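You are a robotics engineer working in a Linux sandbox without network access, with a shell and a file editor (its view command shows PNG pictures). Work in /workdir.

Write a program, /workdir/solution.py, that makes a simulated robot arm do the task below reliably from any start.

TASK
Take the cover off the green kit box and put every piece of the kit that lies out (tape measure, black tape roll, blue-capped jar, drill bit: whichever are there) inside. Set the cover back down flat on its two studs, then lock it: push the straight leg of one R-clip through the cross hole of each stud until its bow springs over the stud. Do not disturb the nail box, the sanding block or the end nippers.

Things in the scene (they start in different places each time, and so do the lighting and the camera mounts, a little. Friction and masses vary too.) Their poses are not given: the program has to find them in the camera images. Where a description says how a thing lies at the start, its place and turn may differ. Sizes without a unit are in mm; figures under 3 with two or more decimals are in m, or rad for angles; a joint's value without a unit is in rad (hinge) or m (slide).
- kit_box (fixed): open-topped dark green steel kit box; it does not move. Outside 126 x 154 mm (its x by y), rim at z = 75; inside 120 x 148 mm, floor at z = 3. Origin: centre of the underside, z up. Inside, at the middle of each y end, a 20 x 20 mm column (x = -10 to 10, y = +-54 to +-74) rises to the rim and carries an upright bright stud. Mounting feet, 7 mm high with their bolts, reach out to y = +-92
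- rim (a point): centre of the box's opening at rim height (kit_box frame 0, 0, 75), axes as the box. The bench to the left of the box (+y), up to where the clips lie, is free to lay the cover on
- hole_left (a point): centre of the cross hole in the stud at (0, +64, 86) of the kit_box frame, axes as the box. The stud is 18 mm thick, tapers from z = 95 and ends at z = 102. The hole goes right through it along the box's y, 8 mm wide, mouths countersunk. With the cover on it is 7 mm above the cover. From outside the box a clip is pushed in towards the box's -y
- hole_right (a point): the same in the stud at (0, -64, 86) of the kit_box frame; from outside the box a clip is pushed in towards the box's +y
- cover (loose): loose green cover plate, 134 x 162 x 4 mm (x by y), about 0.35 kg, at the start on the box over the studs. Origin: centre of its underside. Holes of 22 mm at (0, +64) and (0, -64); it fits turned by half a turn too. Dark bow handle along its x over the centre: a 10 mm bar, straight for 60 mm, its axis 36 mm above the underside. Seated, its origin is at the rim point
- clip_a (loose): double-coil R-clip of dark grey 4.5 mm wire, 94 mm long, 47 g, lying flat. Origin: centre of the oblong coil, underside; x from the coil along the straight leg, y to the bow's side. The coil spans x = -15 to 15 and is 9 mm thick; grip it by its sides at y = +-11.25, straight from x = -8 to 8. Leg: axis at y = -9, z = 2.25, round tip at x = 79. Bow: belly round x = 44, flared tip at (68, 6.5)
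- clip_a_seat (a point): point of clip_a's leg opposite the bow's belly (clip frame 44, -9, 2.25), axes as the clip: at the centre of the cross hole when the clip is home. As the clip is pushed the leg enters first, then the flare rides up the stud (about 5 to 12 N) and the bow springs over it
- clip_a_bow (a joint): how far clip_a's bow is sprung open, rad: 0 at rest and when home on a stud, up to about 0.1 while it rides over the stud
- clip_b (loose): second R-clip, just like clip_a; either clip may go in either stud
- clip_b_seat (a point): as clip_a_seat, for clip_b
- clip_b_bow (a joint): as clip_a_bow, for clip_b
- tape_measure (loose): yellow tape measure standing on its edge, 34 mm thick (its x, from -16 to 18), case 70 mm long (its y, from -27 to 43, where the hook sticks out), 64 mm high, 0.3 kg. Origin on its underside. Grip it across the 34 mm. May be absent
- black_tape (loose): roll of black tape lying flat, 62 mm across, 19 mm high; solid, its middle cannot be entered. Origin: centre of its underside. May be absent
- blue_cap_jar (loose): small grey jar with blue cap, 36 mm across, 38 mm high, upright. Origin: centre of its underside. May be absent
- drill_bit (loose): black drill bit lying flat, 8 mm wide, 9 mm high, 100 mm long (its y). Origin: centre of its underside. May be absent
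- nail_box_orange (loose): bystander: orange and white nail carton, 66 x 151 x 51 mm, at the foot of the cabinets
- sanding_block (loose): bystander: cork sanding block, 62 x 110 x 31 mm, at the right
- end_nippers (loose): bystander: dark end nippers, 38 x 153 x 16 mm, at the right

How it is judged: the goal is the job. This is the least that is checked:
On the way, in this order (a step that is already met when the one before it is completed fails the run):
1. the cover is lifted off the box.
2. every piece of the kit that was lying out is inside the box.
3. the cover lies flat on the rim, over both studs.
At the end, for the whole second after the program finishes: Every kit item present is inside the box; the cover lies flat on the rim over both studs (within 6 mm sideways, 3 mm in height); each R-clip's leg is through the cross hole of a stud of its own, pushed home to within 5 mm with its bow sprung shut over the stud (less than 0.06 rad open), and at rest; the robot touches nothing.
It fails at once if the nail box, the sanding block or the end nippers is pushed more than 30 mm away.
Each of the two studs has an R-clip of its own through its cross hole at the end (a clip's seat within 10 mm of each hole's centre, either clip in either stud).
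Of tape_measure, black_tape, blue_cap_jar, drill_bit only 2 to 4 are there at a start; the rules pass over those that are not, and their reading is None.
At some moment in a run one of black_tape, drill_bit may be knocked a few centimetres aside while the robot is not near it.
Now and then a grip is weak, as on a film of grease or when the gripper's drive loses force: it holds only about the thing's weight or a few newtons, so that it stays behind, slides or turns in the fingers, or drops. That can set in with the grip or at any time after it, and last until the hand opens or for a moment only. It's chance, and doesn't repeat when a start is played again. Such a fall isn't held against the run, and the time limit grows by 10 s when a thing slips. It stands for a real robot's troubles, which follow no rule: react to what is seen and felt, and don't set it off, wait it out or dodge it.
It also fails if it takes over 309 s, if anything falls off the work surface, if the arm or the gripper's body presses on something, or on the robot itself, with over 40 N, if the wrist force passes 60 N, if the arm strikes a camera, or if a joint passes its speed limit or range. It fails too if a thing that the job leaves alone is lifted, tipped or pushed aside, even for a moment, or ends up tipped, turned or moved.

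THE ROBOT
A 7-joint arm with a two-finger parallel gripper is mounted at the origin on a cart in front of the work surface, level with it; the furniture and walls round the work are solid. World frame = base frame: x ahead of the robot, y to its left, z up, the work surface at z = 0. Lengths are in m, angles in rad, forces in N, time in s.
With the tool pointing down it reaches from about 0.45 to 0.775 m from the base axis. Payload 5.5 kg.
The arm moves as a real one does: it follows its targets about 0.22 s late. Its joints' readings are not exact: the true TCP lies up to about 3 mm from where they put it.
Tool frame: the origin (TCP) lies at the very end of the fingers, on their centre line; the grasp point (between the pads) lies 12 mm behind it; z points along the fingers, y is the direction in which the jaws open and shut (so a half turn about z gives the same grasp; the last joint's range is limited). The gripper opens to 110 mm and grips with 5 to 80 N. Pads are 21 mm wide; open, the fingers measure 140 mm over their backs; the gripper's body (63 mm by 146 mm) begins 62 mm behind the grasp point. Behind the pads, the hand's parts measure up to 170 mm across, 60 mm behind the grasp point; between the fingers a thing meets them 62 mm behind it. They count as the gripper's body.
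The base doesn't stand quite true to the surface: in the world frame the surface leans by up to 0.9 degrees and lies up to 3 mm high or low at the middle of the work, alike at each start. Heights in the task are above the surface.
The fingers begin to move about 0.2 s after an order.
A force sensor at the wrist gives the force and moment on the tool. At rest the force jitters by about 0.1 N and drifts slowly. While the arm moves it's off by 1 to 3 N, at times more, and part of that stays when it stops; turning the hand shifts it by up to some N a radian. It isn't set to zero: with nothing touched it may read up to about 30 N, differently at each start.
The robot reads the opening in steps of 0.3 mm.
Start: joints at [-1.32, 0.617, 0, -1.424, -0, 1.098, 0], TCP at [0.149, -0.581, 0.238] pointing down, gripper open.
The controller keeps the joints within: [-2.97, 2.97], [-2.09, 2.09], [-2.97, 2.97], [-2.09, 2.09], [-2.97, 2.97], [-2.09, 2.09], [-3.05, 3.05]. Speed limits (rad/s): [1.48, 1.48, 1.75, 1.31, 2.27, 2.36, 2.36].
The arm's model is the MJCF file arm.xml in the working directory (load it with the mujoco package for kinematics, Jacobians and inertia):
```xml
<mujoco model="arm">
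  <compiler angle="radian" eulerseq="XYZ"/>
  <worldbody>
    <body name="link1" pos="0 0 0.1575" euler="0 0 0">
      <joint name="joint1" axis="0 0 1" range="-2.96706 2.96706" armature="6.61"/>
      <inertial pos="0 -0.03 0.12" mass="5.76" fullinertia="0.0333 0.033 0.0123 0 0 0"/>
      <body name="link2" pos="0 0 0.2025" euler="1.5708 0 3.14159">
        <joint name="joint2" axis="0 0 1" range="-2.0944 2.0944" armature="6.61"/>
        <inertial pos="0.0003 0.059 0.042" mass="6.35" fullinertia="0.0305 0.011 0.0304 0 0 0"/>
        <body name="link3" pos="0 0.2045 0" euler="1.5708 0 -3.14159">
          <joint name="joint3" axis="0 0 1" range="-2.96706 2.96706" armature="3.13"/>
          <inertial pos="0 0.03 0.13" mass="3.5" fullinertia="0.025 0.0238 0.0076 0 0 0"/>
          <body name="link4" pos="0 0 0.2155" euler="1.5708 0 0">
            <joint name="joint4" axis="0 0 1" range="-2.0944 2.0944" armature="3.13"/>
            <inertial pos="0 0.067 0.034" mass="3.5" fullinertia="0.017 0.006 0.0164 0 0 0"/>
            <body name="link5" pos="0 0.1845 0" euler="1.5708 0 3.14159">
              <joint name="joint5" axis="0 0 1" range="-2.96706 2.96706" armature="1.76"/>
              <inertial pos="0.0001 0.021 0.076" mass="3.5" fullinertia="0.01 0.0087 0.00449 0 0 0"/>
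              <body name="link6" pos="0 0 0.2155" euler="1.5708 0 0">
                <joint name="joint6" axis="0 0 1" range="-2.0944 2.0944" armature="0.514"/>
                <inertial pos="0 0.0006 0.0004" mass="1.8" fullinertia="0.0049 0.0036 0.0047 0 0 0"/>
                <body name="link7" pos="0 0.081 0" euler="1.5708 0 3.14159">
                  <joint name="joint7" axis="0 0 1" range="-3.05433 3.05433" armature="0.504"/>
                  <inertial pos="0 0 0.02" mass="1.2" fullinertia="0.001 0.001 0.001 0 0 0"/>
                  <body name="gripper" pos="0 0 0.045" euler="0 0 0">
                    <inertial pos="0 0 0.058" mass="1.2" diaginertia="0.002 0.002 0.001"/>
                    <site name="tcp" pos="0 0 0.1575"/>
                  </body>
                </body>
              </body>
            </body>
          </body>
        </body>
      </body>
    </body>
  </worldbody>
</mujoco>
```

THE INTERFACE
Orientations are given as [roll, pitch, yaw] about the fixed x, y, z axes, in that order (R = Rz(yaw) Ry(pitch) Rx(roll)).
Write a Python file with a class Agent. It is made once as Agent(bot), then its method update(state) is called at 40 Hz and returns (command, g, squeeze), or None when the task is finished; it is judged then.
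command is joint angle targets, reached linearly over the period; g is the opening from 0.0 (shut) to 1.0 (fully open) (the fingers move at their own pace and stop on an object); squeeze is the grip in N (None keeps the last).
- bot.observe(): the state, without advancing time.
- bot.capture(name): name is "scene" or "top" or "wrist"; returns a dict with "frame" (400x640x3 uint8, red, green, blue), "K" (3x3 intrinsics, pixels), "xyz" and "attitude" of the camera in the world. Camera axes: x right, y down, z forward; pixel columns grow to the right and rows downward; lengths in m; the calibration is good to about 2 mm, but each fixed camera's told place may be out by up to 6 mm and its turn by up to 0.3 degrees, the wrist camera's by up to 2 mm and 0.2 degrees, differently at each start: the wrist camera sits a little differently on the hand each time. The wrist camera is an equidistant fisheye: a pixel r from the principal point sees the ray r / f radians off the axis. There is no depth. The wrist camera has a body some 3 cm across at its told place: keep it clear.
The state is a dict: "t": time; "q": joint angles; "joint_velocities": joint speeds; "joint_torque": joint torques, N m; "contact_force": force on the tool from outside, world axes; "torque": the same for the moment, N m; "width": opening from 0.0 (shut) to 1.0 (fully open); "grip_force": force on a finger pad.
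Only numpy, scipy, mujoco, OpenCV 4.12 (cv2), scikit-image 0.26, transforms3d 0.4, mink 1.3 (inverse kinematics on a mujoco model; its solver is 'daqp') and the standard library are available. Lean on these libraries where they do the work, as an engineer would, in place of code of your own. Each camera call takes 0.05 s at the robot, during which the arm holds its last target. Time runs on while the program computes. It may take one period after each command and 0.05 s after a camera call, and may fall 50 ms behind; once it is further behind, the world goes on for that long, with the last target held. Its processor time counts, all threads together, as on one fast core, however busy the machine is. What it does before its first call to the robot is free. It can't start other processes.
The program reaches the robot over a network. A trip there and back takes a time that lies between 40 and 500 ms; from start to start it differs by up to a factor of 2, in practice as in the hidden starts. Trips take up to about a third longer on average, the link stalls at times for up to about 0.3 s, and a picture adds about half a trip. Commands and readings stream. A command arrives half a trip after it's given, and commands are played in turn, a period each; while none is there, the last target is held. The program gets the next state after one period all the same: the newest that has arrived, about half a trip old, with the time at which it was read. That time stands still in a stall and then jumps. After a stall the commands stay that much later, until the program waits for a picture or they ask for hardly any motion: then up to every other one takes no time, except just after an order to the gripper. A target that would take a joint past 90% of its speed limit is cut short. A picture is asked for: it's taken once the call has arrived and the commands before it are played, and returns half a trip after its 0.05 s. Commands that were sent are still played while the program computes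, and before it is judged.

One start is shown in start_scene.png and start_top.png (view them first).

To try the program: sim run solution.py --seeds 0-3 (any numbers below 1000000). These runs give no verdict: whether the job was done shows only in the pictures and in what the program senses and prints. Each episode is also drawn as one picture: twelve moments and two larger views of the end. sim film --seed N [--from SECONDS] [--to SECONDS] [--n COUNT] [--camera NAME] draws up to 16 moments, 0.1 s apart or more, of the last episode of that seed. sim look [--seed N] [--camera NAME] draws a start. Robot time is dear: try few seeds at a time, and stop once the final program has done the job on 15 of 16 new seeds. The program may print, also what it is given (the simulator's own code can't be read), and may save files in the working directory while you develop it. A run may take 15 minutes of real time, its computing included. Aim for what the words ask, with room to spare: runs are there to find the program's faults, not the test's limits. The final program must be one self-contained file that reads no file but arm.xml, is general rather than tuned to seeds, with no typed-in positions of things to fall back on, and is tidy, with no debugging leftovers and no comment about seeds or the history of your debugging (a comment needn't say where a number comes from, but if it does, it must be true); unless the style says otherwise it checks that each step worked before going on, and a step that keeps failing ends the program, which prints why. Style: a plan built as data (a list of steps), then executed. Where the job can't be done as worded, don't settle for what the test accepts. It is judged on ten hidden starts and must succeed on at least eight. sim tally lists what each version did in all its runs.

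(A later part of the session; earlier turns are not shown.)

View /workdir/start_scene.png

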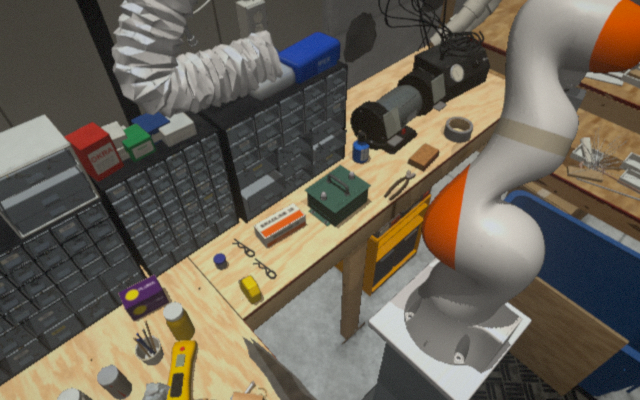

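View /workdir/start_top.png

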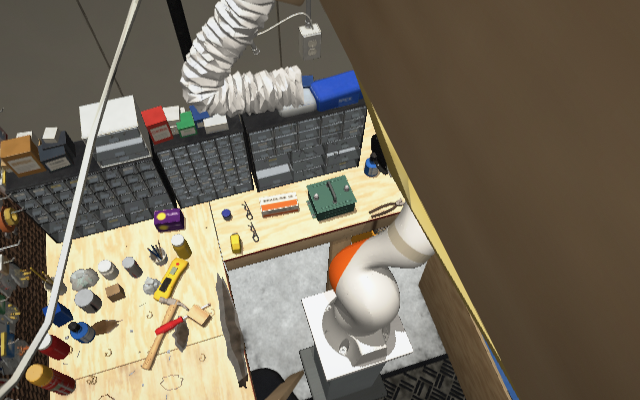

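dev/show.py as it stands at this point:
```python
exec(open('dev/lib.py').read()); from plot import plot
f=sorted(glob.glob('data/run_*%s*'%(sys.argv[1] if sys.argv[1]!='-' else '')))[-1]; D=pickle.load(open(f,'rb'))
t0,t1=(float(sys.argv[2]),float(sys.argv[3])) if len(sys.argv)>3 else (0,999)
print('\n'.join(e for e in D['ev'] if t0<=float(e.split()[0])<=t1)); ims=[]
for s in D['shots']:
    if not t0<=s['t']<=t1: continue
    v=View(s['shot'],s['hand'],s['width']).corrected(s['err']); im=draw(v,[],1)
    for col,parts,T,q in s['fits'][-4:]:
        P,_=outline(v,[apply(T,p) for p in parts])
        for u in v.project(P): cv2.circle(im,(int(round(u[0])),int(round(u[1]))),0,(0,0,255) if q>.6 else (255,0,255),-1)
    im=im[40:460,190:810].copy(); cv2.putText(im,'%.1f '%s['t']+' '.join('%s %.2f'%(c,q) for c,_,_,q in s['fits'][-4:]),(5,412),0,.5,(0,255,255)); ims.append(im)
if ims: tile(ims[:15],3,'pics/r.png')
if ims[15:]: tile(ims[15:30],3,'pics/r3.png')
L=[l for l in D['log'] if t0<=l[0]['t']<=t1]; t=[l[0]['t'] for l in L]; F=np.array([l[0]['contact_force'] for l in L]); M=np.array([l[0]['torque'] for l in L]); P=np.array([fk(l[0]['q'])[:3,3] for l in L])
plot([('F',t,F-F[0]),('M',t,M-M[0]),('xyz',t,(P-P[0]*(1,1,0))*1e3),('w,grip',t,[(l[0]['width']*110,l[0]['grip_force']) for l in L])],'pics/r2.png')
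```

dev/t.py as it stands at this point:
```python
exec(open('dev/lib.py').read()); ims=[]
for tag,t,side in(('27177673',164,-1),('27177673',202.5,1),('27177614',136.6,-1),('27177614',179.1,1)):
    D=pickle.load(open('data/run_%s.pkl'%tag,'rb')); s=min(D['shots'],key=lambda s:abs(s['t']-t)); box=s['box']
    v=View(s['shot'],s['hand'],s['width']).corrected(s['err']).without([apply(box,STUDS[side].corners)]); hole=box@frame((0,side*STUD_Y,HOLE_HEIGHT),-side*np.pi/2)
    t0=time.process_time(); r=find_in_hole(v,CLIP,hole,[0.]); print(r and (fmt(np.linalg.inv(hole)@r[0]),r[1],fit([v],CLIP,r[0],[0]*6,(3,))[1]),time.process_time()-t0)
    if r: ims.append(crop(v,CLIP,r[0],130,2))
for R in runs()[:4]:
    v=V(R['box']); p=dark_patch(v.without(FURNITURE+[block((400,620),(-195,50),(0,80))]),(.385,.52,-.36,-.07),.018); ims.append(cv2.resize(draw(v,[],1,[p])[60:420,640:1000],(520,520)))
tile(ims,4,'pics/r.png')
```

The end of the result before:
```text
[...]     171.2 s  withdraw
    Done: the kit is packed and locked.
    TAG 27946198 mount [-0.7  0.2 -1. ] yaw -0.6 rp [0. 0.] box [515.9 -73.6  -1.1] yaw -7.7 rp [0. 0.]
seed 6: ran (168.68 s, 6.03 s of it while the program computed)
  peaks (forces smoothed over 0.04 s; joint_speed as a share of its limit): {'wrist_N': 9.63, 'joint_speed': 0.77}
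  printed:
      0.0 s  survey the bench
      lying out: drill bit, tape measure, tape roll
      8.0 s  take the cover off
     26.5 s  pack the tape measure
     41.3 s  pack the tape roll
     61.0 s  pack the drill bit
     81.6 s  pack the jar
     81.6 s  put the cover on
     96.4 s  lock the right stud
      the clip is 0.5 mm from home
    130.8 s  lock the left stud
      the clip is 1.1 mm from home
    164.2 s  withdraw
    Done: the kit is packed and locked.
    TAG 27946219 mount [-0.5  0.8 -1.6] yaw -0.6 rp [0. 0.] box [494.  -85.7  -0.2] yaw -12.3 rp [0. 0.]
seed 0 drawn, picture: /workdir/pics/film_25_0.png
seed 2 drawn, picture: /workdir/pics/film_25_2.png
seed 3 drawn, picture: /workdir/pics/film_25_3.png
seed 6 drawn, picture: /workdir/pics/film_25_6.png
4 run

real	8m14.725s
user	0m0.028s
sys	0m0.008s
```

```bash
cd /workdir; python dev/show.py 27946305 150 210; cp pics/r.png pics/a.png; python dev/show.py 27946198 0 200; cp pics/r.png pics/b.png; cp pics/r2.png pics/b2.png; python dev/show.py 27946119 0 48
```

View /workdir/pics/r.png

View /workdir/pics/a.png

View /workdir/pics/film_25_0.png

```text
151.8 in hand [ 0.4  1.1 -0.7] yaw -0.1 rp [0. 0.]
153.7 release clip b [  -9.5 -107.5   83.2] yaw 90.0 rp [0. 0.]
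170.5 pick clip a cost 0.2 [533.7 255.3   0.3] yaw 24.3 rp [0. 0.] open 40
178.3   at z 0.3 width 22.3 bench [-0.3 -6.9  1.3]
179.4 in hand [ 0.3  0.1 -0.7] yaw -0.1 rp [0. 0.]
184.6 in hand [ 0.4  0.  -0.7] yaw -0.0 rp [0. 0.]
188.7 touch -0.33 roll 0
196.1 in hand [ 0.1  0.8 -0.7] yaw -0.0 rp [0. 0.]
198.4 in hand [ 0.2  1.  -0.7] yaw -0.0 rp [0. 0.]
200.3 release clip a [  9.8 107.5  83.4] yaw -90.0 rp [0. 0.]
13.6 pick cover cost 0.1 [515.5 -73.5  91.1] yaw -7.7 rp [0. 0.] open 27
16.7   at z 91.1 width 9.9 bench [-0.6 -4.   1.7]
18.4 in hand [  0.3  -0.2 -16.7] yaw -0.4 rp [0.3 0.7]
23.6 release cover [-125.5  174.7    2. ] yaw 17.7 rp [-0.  0.]
28.4 pick tape measure cost 3.5 [448.8 426.1  33. ] yaw 157.5 rp [  0. -16.] open 45
34.5   at z 33.0 width 33.8 bench [-0.6 -4.   1.7]
42.9 release tape measure [ -6.  -34.    4.1] yaw 180.0 rp [ 0. -0.]
48.3 pick tape roll cost 1.0 [553.  323.   10.9] yaw 0.0 rp [ 0. -8.] open 79
51.8   at z 10.9 width 59.2 bench [-0.6 -4.   1.7]
58.2 release tape roll [ 3.  18.  12.2] yaw 90.0 rp [0. 0.]
66.2 pick drill bit cost 1.8 [526.1 508.8   1.4] yaw 5.5 rp [0. 0.] open 16
77.8   at z 1.6 width 8.7 bench [-0.6 -3.4  2. ]
85.5 release drill bit [-3.  12.  33.5] yaw 0.0 rp [0. 0.]
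90.0 pick cover cost 0.1 [414.8 116.6  17.9] yaw 10.1 rp [0. 0.] open 27
93.5   at z 17.9 width 9.9 bench [-0.6 -3.4  2. ]
97.2 in hand [  0.   -0.3 -17. ] yaw -0.4 rp [0.7 0. ]
101.2 release cover [-0. -0. 76.] yaw 0.0 rp [0. 0.]
106.1 pick clip b cost 0.1 [424.9 270.5   0.6] yaw 11.6 rp [0. 0.] open 40
113.4   at z 1.0 width 22.3 bench [-0.5 -7.2  2. ]
114.4 in hand [ 0.4  0.  -0.7] yaw 0.1 rp [0. 0.]
119.8 in hand [ 0.4  0.2 -0.7] yaw 0.0 rp [0. 0.]
123.9 touch -0.17 roll -0
131.2 in hand [ 0.3  0.8 -0.7] yaw 0.0 rp [0. 0.]
133.5 in hand [ 0.6  1.1 -0.7] yaw 0.0 rp [0. 0.]
135.4 release clip b [  -9.3 -107.1   83.6] yaw 90.0 rp [0. 0.]
141.1 pick clip a cost 0.6 [527.  245.8   0.2] yaw 8.4 rp [0. 0.] open 34
147.5   at z 0.3 width 22.3 bench [-0.4 -6.7  1.8]
148.7 in hand [ 0.4  0.  -0.7] yaw 0.0 rp [0. 0.]
153.7 in hand [ 0.4 -0.  -0.7] yaw 0.1 rp [0. 0.]
157.5 touch 0.19 roll 0
164.8 in hand [ 0.   0.7 -0.7] yaw 0.1 rp [0. 0.]
167.1 in hand [ 0.3  1.  -0.7] yaw 0.1 rp [0. 0.]
169.0 release clip a [ 10.1 107.8  83.9] yaw -90.0 rp [0. 0.]
14.5 pick cover cost 0.1 [489.2 -51.5  91.4] yaw -18.4 rp [0. 0.] open 27
17.8   at z 91.4 width 9.9 bench [-0.4  3.3 -0.3]
19.6 in hand [  0.1  -1.3 -16.6] yaw -0.4 rp [1.2 0.7]
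25.0 release cover [-102.4  181.8    1.7] yaw 18.6 rp [-0.  0.]
30.2 pick tape measure cost 2.9 [488.5 442.9  47. ] yaw -14.1 rp [0. 8.] open 42
34.4   at z 47.0 width 33.8 bench [-0.4  3.3 -0.3]
41.3 release tape measure [-21.   34.    4.1] yaw -0.0 rp [-0.  0.]
```

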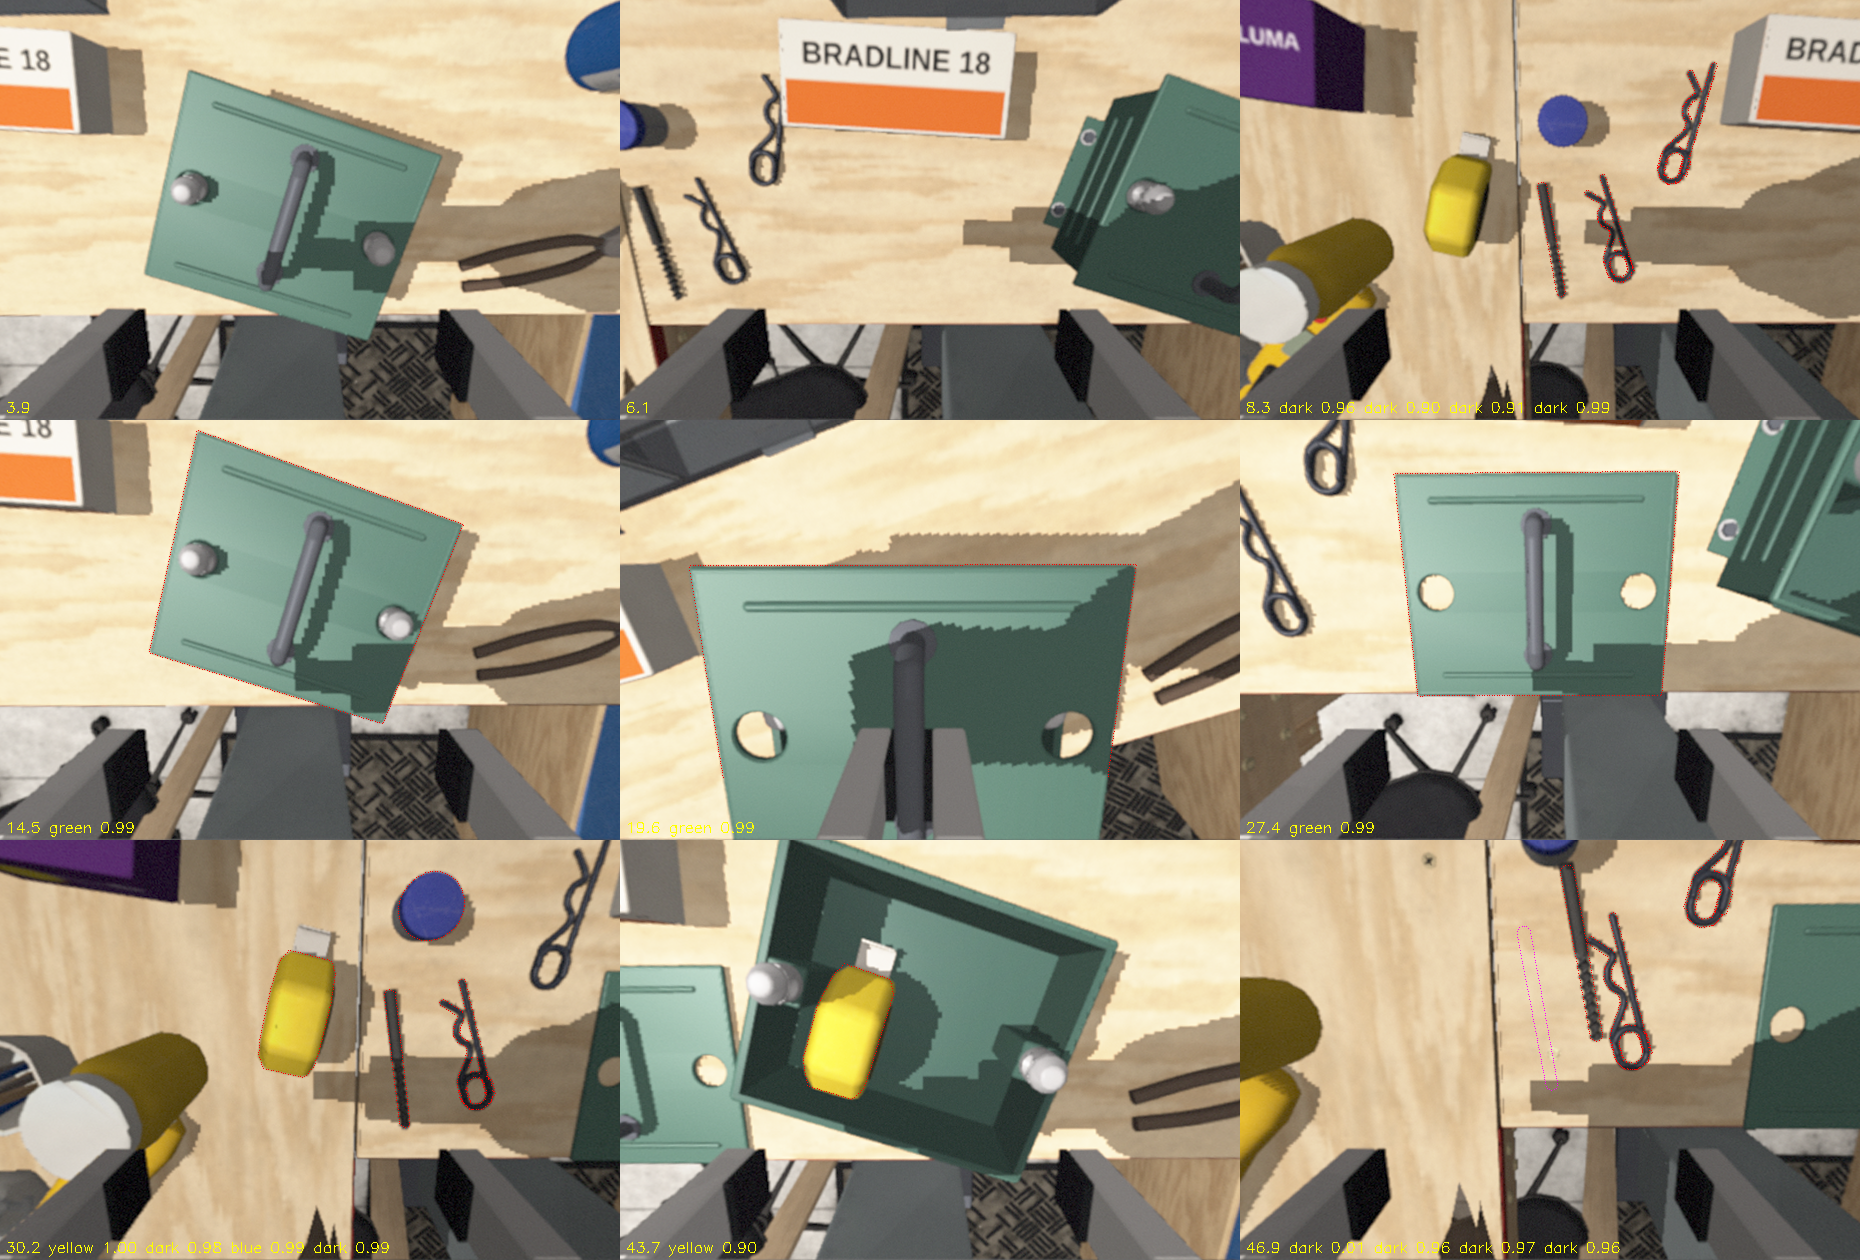

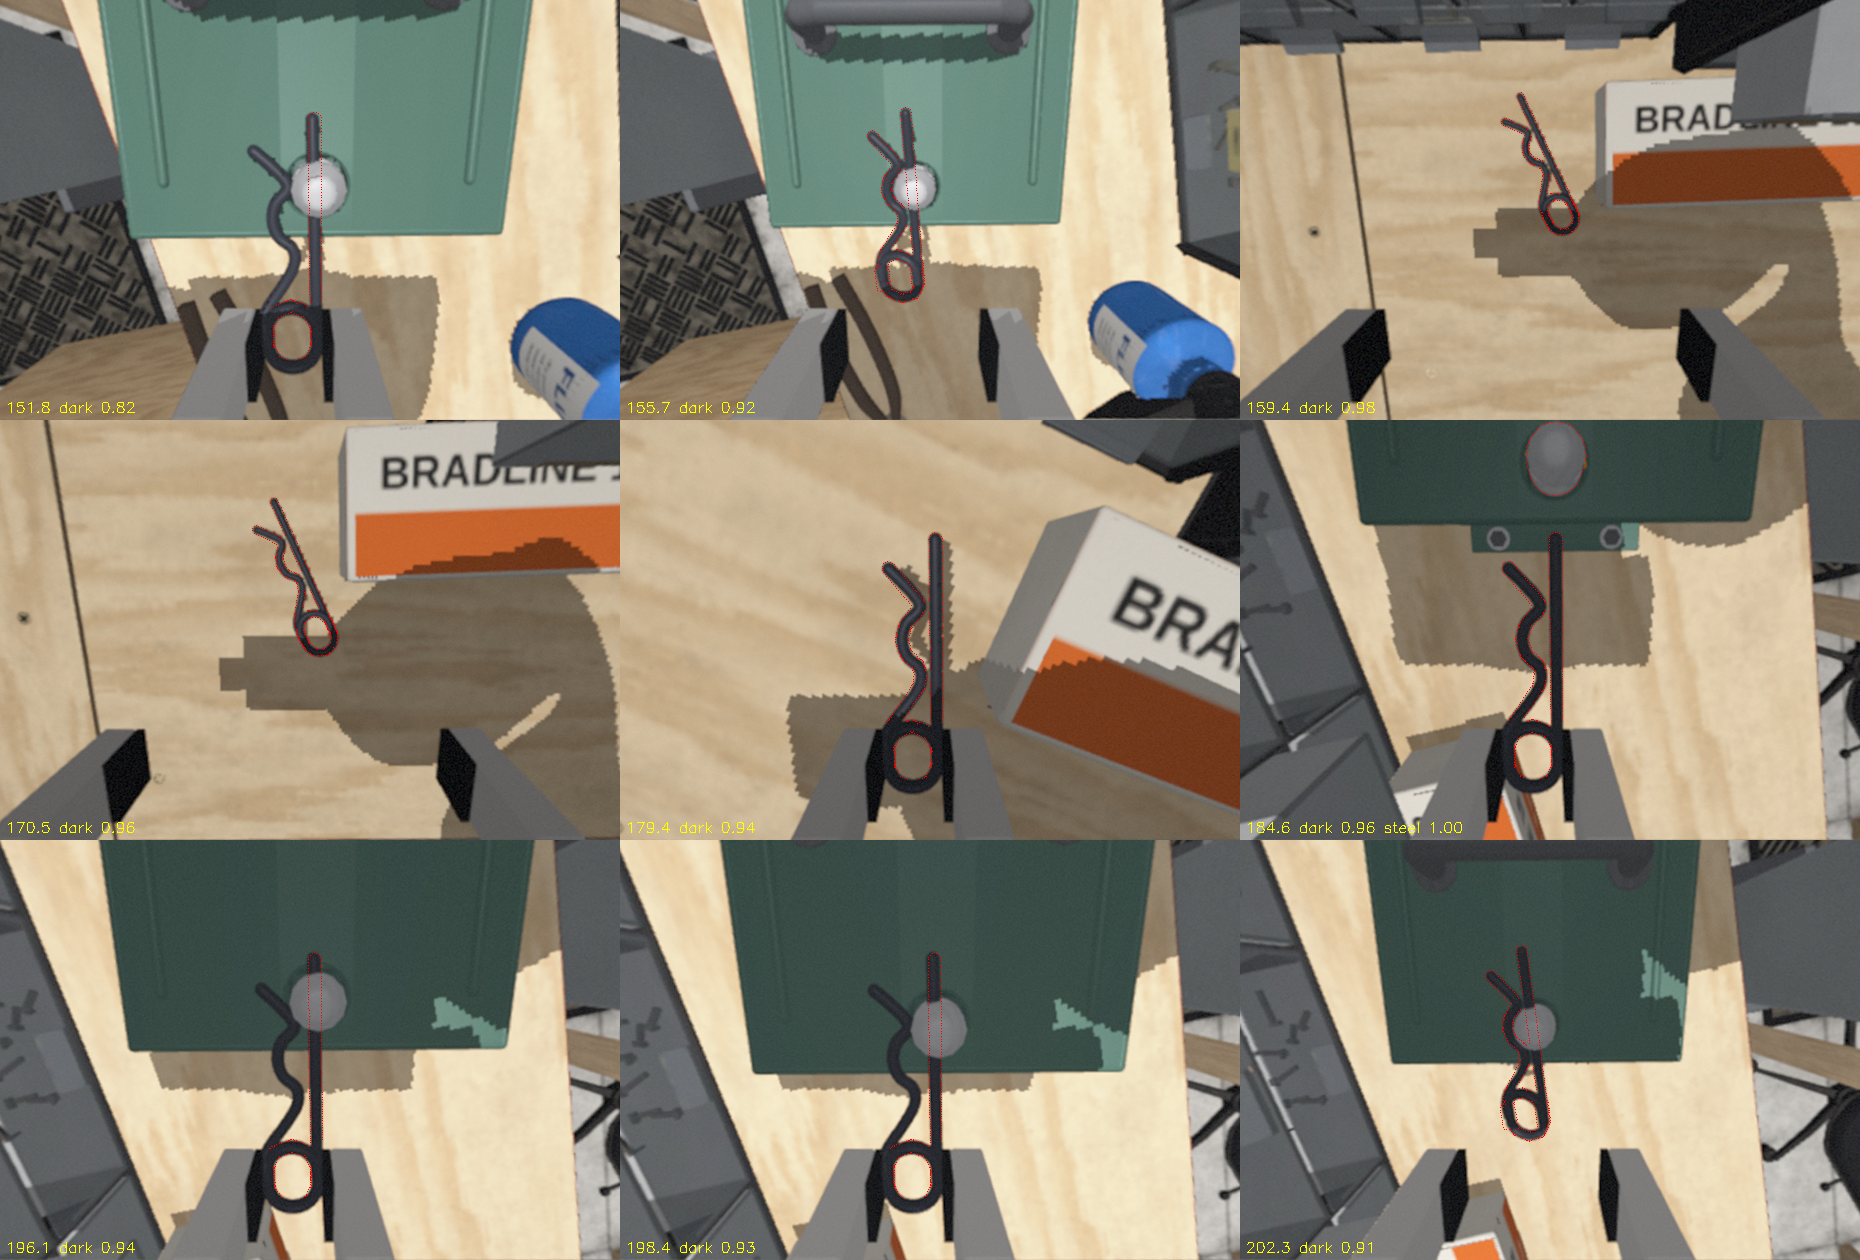

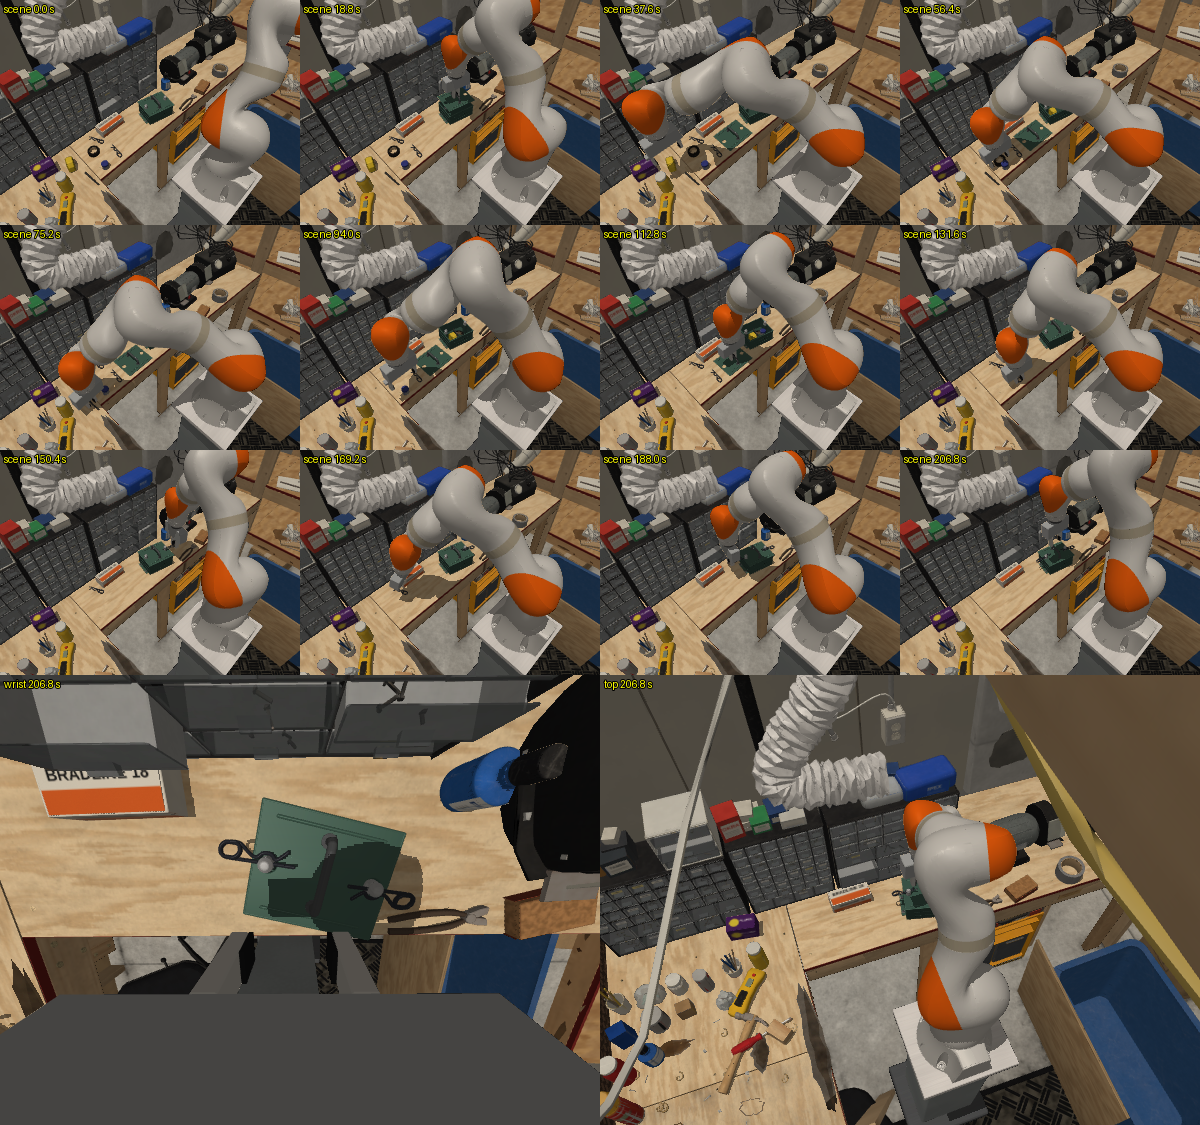

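```bash
cd /workdir; cat > dev/t.py <<'E'
exec(open('dev/lib.py').read())
for f,a,b in(('data/run_27946305.pkl',32.6,34.7),('data/old/run_27177535.pkl',40.1,41.5),('data/run_27946305.pkl',40.3,42.6)):
    D=pickle.load(open(f,'rb')); L=[l for l in D['log'] if a<l[0]['t']<b]; print([e for e in D['ev'] if 'tape m' in e or 'width 3' in e]); F0=L[0][0]['contact_force']; M0=L[0][0]['torque']
    for l in L[::3]: print('%.2f z %.1f'%(l[0]['t'],fk(l[0]['q'])[2,3]*1e3),(l[0]['contact_force']-F0).round(1),(l[0]['torque']-M0).round(2),round(l[0]['width']*110,1),round(l[0]['grip_force'],1))
E
python dev/t.py; sim film --seed 0 --from 32.8 --to 35 --n 12 --camera wrist
```

```text
['29.9 pick tape measure cost 0.4 [534.7 459.8  29.3] yaw -19.3 rp [0. 0.] open 51', '33.9   at z 29.3 width 34.4 bench [-0.5 -5.1 -0. ]', '34.6 release tape measure [-84.2 543.1  98.4] yaw -5.8 rp [0. 0.]', '37.4 pick tape measure cost 0.4 [532.9 457.6  29.3] yaw -20.4 rp [-0.  0.] open 51', '41.4   at z 29.3 width 34.4 bench [-0.5 -5.1 -0. ]', '48.5 release tape measure [-21.   34.    4.1] yaw 0.0 rp [-0.  0.]', '97.5   at z 14.5 width 35.2 bench [-0.3 -7.6  1.1]']
32.62 z 34.8 [0. 0. 0.] [0. 0. 0.] 51.0 0.0
32.68 z 33.5 [-0.   0.4  0.2] [ 0.01  0.   -0.  ] 51.0 0.0
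32.77 z 31.6 [-0.   0.4  0.4] [0.02 0.   0.  ] 51.0 0.0
32.86 z 30.5 [-0.5  0.4 -0.2] [ 0.02  0.02 -0.01] 51.0 0.0
32.92 z 30.0 [-0.4  0.3 -0. ] [ 0.03  0.02 -0.  ] 51.0 0.0
33.00 z 29.6 [-0.4  0.4  0.2] [ 0.02  0.01 -0.01] 51.0 0.0
33.07 z 29.5 [-0.3  0.4  0.2] [ 0.02  0.01 -0.  ] 51.0 0.0
33.12 z 29.4 [-0.3  0.5  0.3] [ 0.02  0.01 -0.  ] 51.0 0.0
33.23 z 29.3 [-0.2  0.5  0.2] [ 0.02  0.   -0.01] 51.0 0.0
33.30 z 29.3 [-0.2  0.5  0.1] [ 0.03  0.   -0.  ] 51.0 0.0
33.37 z 29.3 [-0.2  0.4  0.2] [ 0.02  0.   -0.01] 51.0 0.0
33.42 z 29.3 [-0.2  0.5  0.4] [ 0.02 -0.   -0.  ] 49.9 0.0
33.52 z 29.3 [-0.2  0.5  0.2] [ 0.02  0.01 -0.01] 46.5 0.0
33.56 z 29.3 [-0.2  0.4  0.2] [ 0.02  0.   -0.01] 45.1 0.0
33.66 z 29.3 [-0.3  0.5  0.2] [ 0.01  0.   -0.  ] 40.3 0.0
33.75 z 29.3 [0.8 2.1 0.2] [ 0.25 -0.1  -0.  ] 35.8 0.4
33.82 z 29.3 [-0.1  0.6  0.6] [ 0.1  -0.03 -0.01] 34.4 17.7
33.89 z 29.3 [-0.1  0.6  0.7] [ 0.1  -0.03 -0.01] 34.4 17.7
33.96 z 29.3 [-0.7  0.   0.2] [0.1 0.  0. ] 33.8 18.0
34.05 z 29.3 [-0.2  0.5  0.3] [ 0.08 -0.02 -0.  ] 33.8 18.0
34.12 z 29.3 [-0.1  0.5  0.3] [ 0.08 -0.01  0.  ] 33.8 18.0
34.20 z 29.4 [ 0.3  0.8 -1.4] [ 0.12 -0.06 -0.  ] 33.8 18.0
34.27 z 29.9 [ 0.2  0.5 -2.7] [ 0.07 -0.03  0.  ] 33.8 18.0
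34.35 z 32.3 [ 0.8  0.3 -3.2] [ 0.07 -0.06  0.01] 33.8 18.0
34.39 z 34.6 [-0.3  0.2 -3.6] [ 0.07 -0.04  0.  ] 33.8 18.0
34.39 z 34.6 [-0.3  0.2 -3.6] [ 0.07 -0.04  0.  ] 33.8 18.0
34.58 z 54.1 [-0.6 -0.3 -2.5] [-0.04 -0.   -0.  ] 33.5 18.0
34.62 z 61.2 [-0.  -0.9 28.5] [-0.06 -0.03 -0.01] 27.0 23.4
['36.9 pick tape measure cost 0.2 [539.4 458.1  29.4] yaw -19.3 rp [0. 0.] open 51', '40.8   at z 29.4 width 34.1 bench [-0.4 -4.9  0.1]', '41.4 release tape measure [-84.3 543.1  97.3] yaw -5.7 rp [0. 0.]', '44.3 pick tape measure cost 0.1 [538.2 456.4  29.4] yaw -20.1 rp [0. 0.] open 51', '48.2   at z 29.4 width 34.1 bench [-0.4 -4.9  0.1]', '55.4 release tape measure [-21.   34.    4.1] yaw -0.0 rp [0. 0.]']
40.12 z 29.4 [0. 0. 0.] [0. 0. 0.] 51.0 0.0
40.19 z 29.4 [0.1 0.  0.1] [-0.01  0.01  0.  ] 51.0 0.0
40.27 z 29.4 [-0.  0.  0.] [-0.  0. -0.] 50.7 0.0
40.34 z 29.4 [ 0. -0.  0.] [-0.01  0.01  0.  ] 47.9 0.0
40.42 z 29.4 [0.  0.1 0.1] [-0.    0.01  0.  ] 44.2 0.0
40.49 z 29.4 [ 0.1  0.1 -0. ] [ 0.    0.01 -0.  ] 40.6 0.0
40.56 z 29.4 [0.1 0.  0. ] [-0.  0. -0.] 37.2 0.0
40.64 z 29.4 [-0.   0.1  0.5] [ 0.03 -0.   -0.02] 34.1 17.7
40.72 z 29.4 [0.  0.3 0.5] [ 0.07 -0.02 -0.01] 34.1 17.7
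40.77 z 29.4 [0.  0.2 0.5] [ 0.08 -0.02 -0.  ] 34.1 17.7
40.87 z 29.4 [-0.1  0.4  0.4] [ 0.05 -0.    0.  ] 33.8 12.8
40.94 z 29.4 [-0.1  0.3  0.4] [ 0.06 -0.01 -0.  ] 33.8 12.7
41.01 z 29.4 [ 0.1  0.4 -0.2] [ 0.08 -0.03  0.  ] 33.8 12.7
41.10 z 30.1 [ 0.1  0.4 -1.8] [ 0.1  -0.04 -0.  ] 33.8 12.7
41.17 z 32.4 [ 0.4  0.2 -2.6] [ 0.11 -0.05  0.  ] 33.8 12.7
41.22 z 35.4 [ 0.1 -0.  -2.2] [ 0.07 -0.03  0.  ] 33.8 12.7
41.32 z 45.2 [ 0.5 -0.4 -2.6] [-0.1   0.03  0.01] 33.8 12.7
41.38 z 53.1 [-0.7 -1.1 -1.7] [-0.12  0.03  0.  ] 33.5 12.6
41.44 z 63.9 [-0.6 -1.   4.1] [-0.06  0.08  0.  ] 22.3 0.0
['29.9 pick tape measure cost 0.4 [534.7 459.8  29.3] yaw -19.3 rp [0. 0.] open 51', '33.9   at z 29.3 width 34.4 bench [-0.5 -5.1 -0. ]', '34.6 release tape measure [-84.2 543.1  98.4] yaw -5.8 rp [0. 0.]', '37.4 pick tape measure cost 0.4 [532.9 457.6  29.3] yaw -20.4 rp [-0.  0.] open 51', '41.4   at z 29.3 width 34.4 bench [-0.5 -5.1 -0. ]', '48.5 release tape measure [-21.   34.    4.1] yaw 0.0 rp [-0.  0.]', '97.5   at z 14.5 width 35.2 bench [-0.3 -7.6  1.1]']
40.31 z 30.4 [0. 0. 0.] [0. 0. 0.] 51.0 0.0
40.39 z 29.8 [-0.  -0.1  0.2] [-0.01 -0.    0.  ] 51.0 0.0
40.47 z 29.5 [0.1 0.2 0.3] [-0.   -0.   -0.01] 51.0 0.0
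40.53 z 29.4 [0.1 0.  0.4] [ 0.01 -0.   -0.01] 51.0 0.0
40.62 z 29.4 [0.1 0.2 0.3] [ 0.01  0.   -0.  ] 51.0 0.0
40.68 z 29.3 [0.1 0.  0.5] [ 0.01 -0.01 -0.  ] 51.0 0.0
40.75 z 29.3 [0.1 0.1 0.5] [ 0.01 -0.   -0.01] 51.0 0.0
40.85 z 29.3 [0.  0.3 0.4] [ 0.01 -0.   -0.01] 50.4 0.0
40.92 z 29.3 [0.1 0.3 0.5] [ 0. -0. -0.] 47.9 0.0
40.98 z 29.3 [0.  0.2 0.4] [ 0.01 -0.   -0.  ] 44.8 0.0
41.07 z 29.3 [0.1 0.2 0.5] [ 0.   -0.    0.01] 40.6 0.0
41.14 z 29.3 [-0.   0.2  0.5] [ 0.01  0.   -0.  ] 36.9 0.0
41.19 z 29.3 [-0.1 -0.8  1.2] [ 0.01 -0.06 -0.01] 34.4 7.7
41.29 z 29.3 [0.1 0.4 0.8] [ 0.09 -0.03 -0.  ] 34.4 17.7
41.35 z 29.3 [0.1 0.4 0.7] [ 0.09 -0.03 -0.  ] 34.4 17.7
41.43 z 29.3 [0.1 0.5 0.7] [ 0.09 -0.02 -0.01] 34.4 17.7
41.48 z 29.3 [0.1 0.5 0.8] [ 0.1  -0.03 -0.01] 34.4 17.7
41.58 z 29.3 [0.1 0.4 0.7] [ 0.1  -0.03 -0.01] 34.4 17.7
41.66 z 29.5 [ 0.2  0.3 -3.1] [ 0.02  0.   -0.  ] 34.4 17.6
41.74 z 30.9 [ 0.3  0.  -3.7] [ 0.    0.02 -0.  ] 34.4 17.6
41.82 z 34.5 [-0.2 -0.4 -4.3] [ 0.    0.02 -0.  ] 34.4 17.6
41.88 z 39.9 [-0.2 -0.2 -3.7] [-0.01  0.02  0.  ] 34.4 17.6
41.96 z 48.4 [-0.2 -0.6 -4. ] [0.01 0.03 0.  ] 34.4 17.6
42.03 z 59.0 [-0.  -0.8 -4. ] [-0.    0.03 -0.  ] 34.4 17.6
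42.11 z 71.4 [-0.3  0.  -2.7] [ 0.01  0.02 -0.01] 34.4 17.6
42.17 z 81.8 [ 0.3 -0.8 -3. ] [ 0.01  0.01 -0.  ] 34.4 17.6
42.27 z 100.2 [ 0.3 -0.5 -2. ] [ 0.    0.02 -0.  ] 34.4 17.6
42.35 z 114.9 [ 0.5 -0.4 -2.7] [ 0.01  0.03 -0.  ] 34.4 17.6
42.42 z 125.4 [ 0.1 -0.1 -1.9] [0.   0.01 0.  ] 34.4 17.6
42.48 z 133.3 [ 0.  -0.7 -1.5] [-0.01  0.02 -0.  ] 34.4 17.6
42.56 z 142.2 [-0.5 -0.3 -1.6] [-0.    0.02 -0.  ] 34.4 17.6
picture: /workdir/pics/part_0_0.png
```

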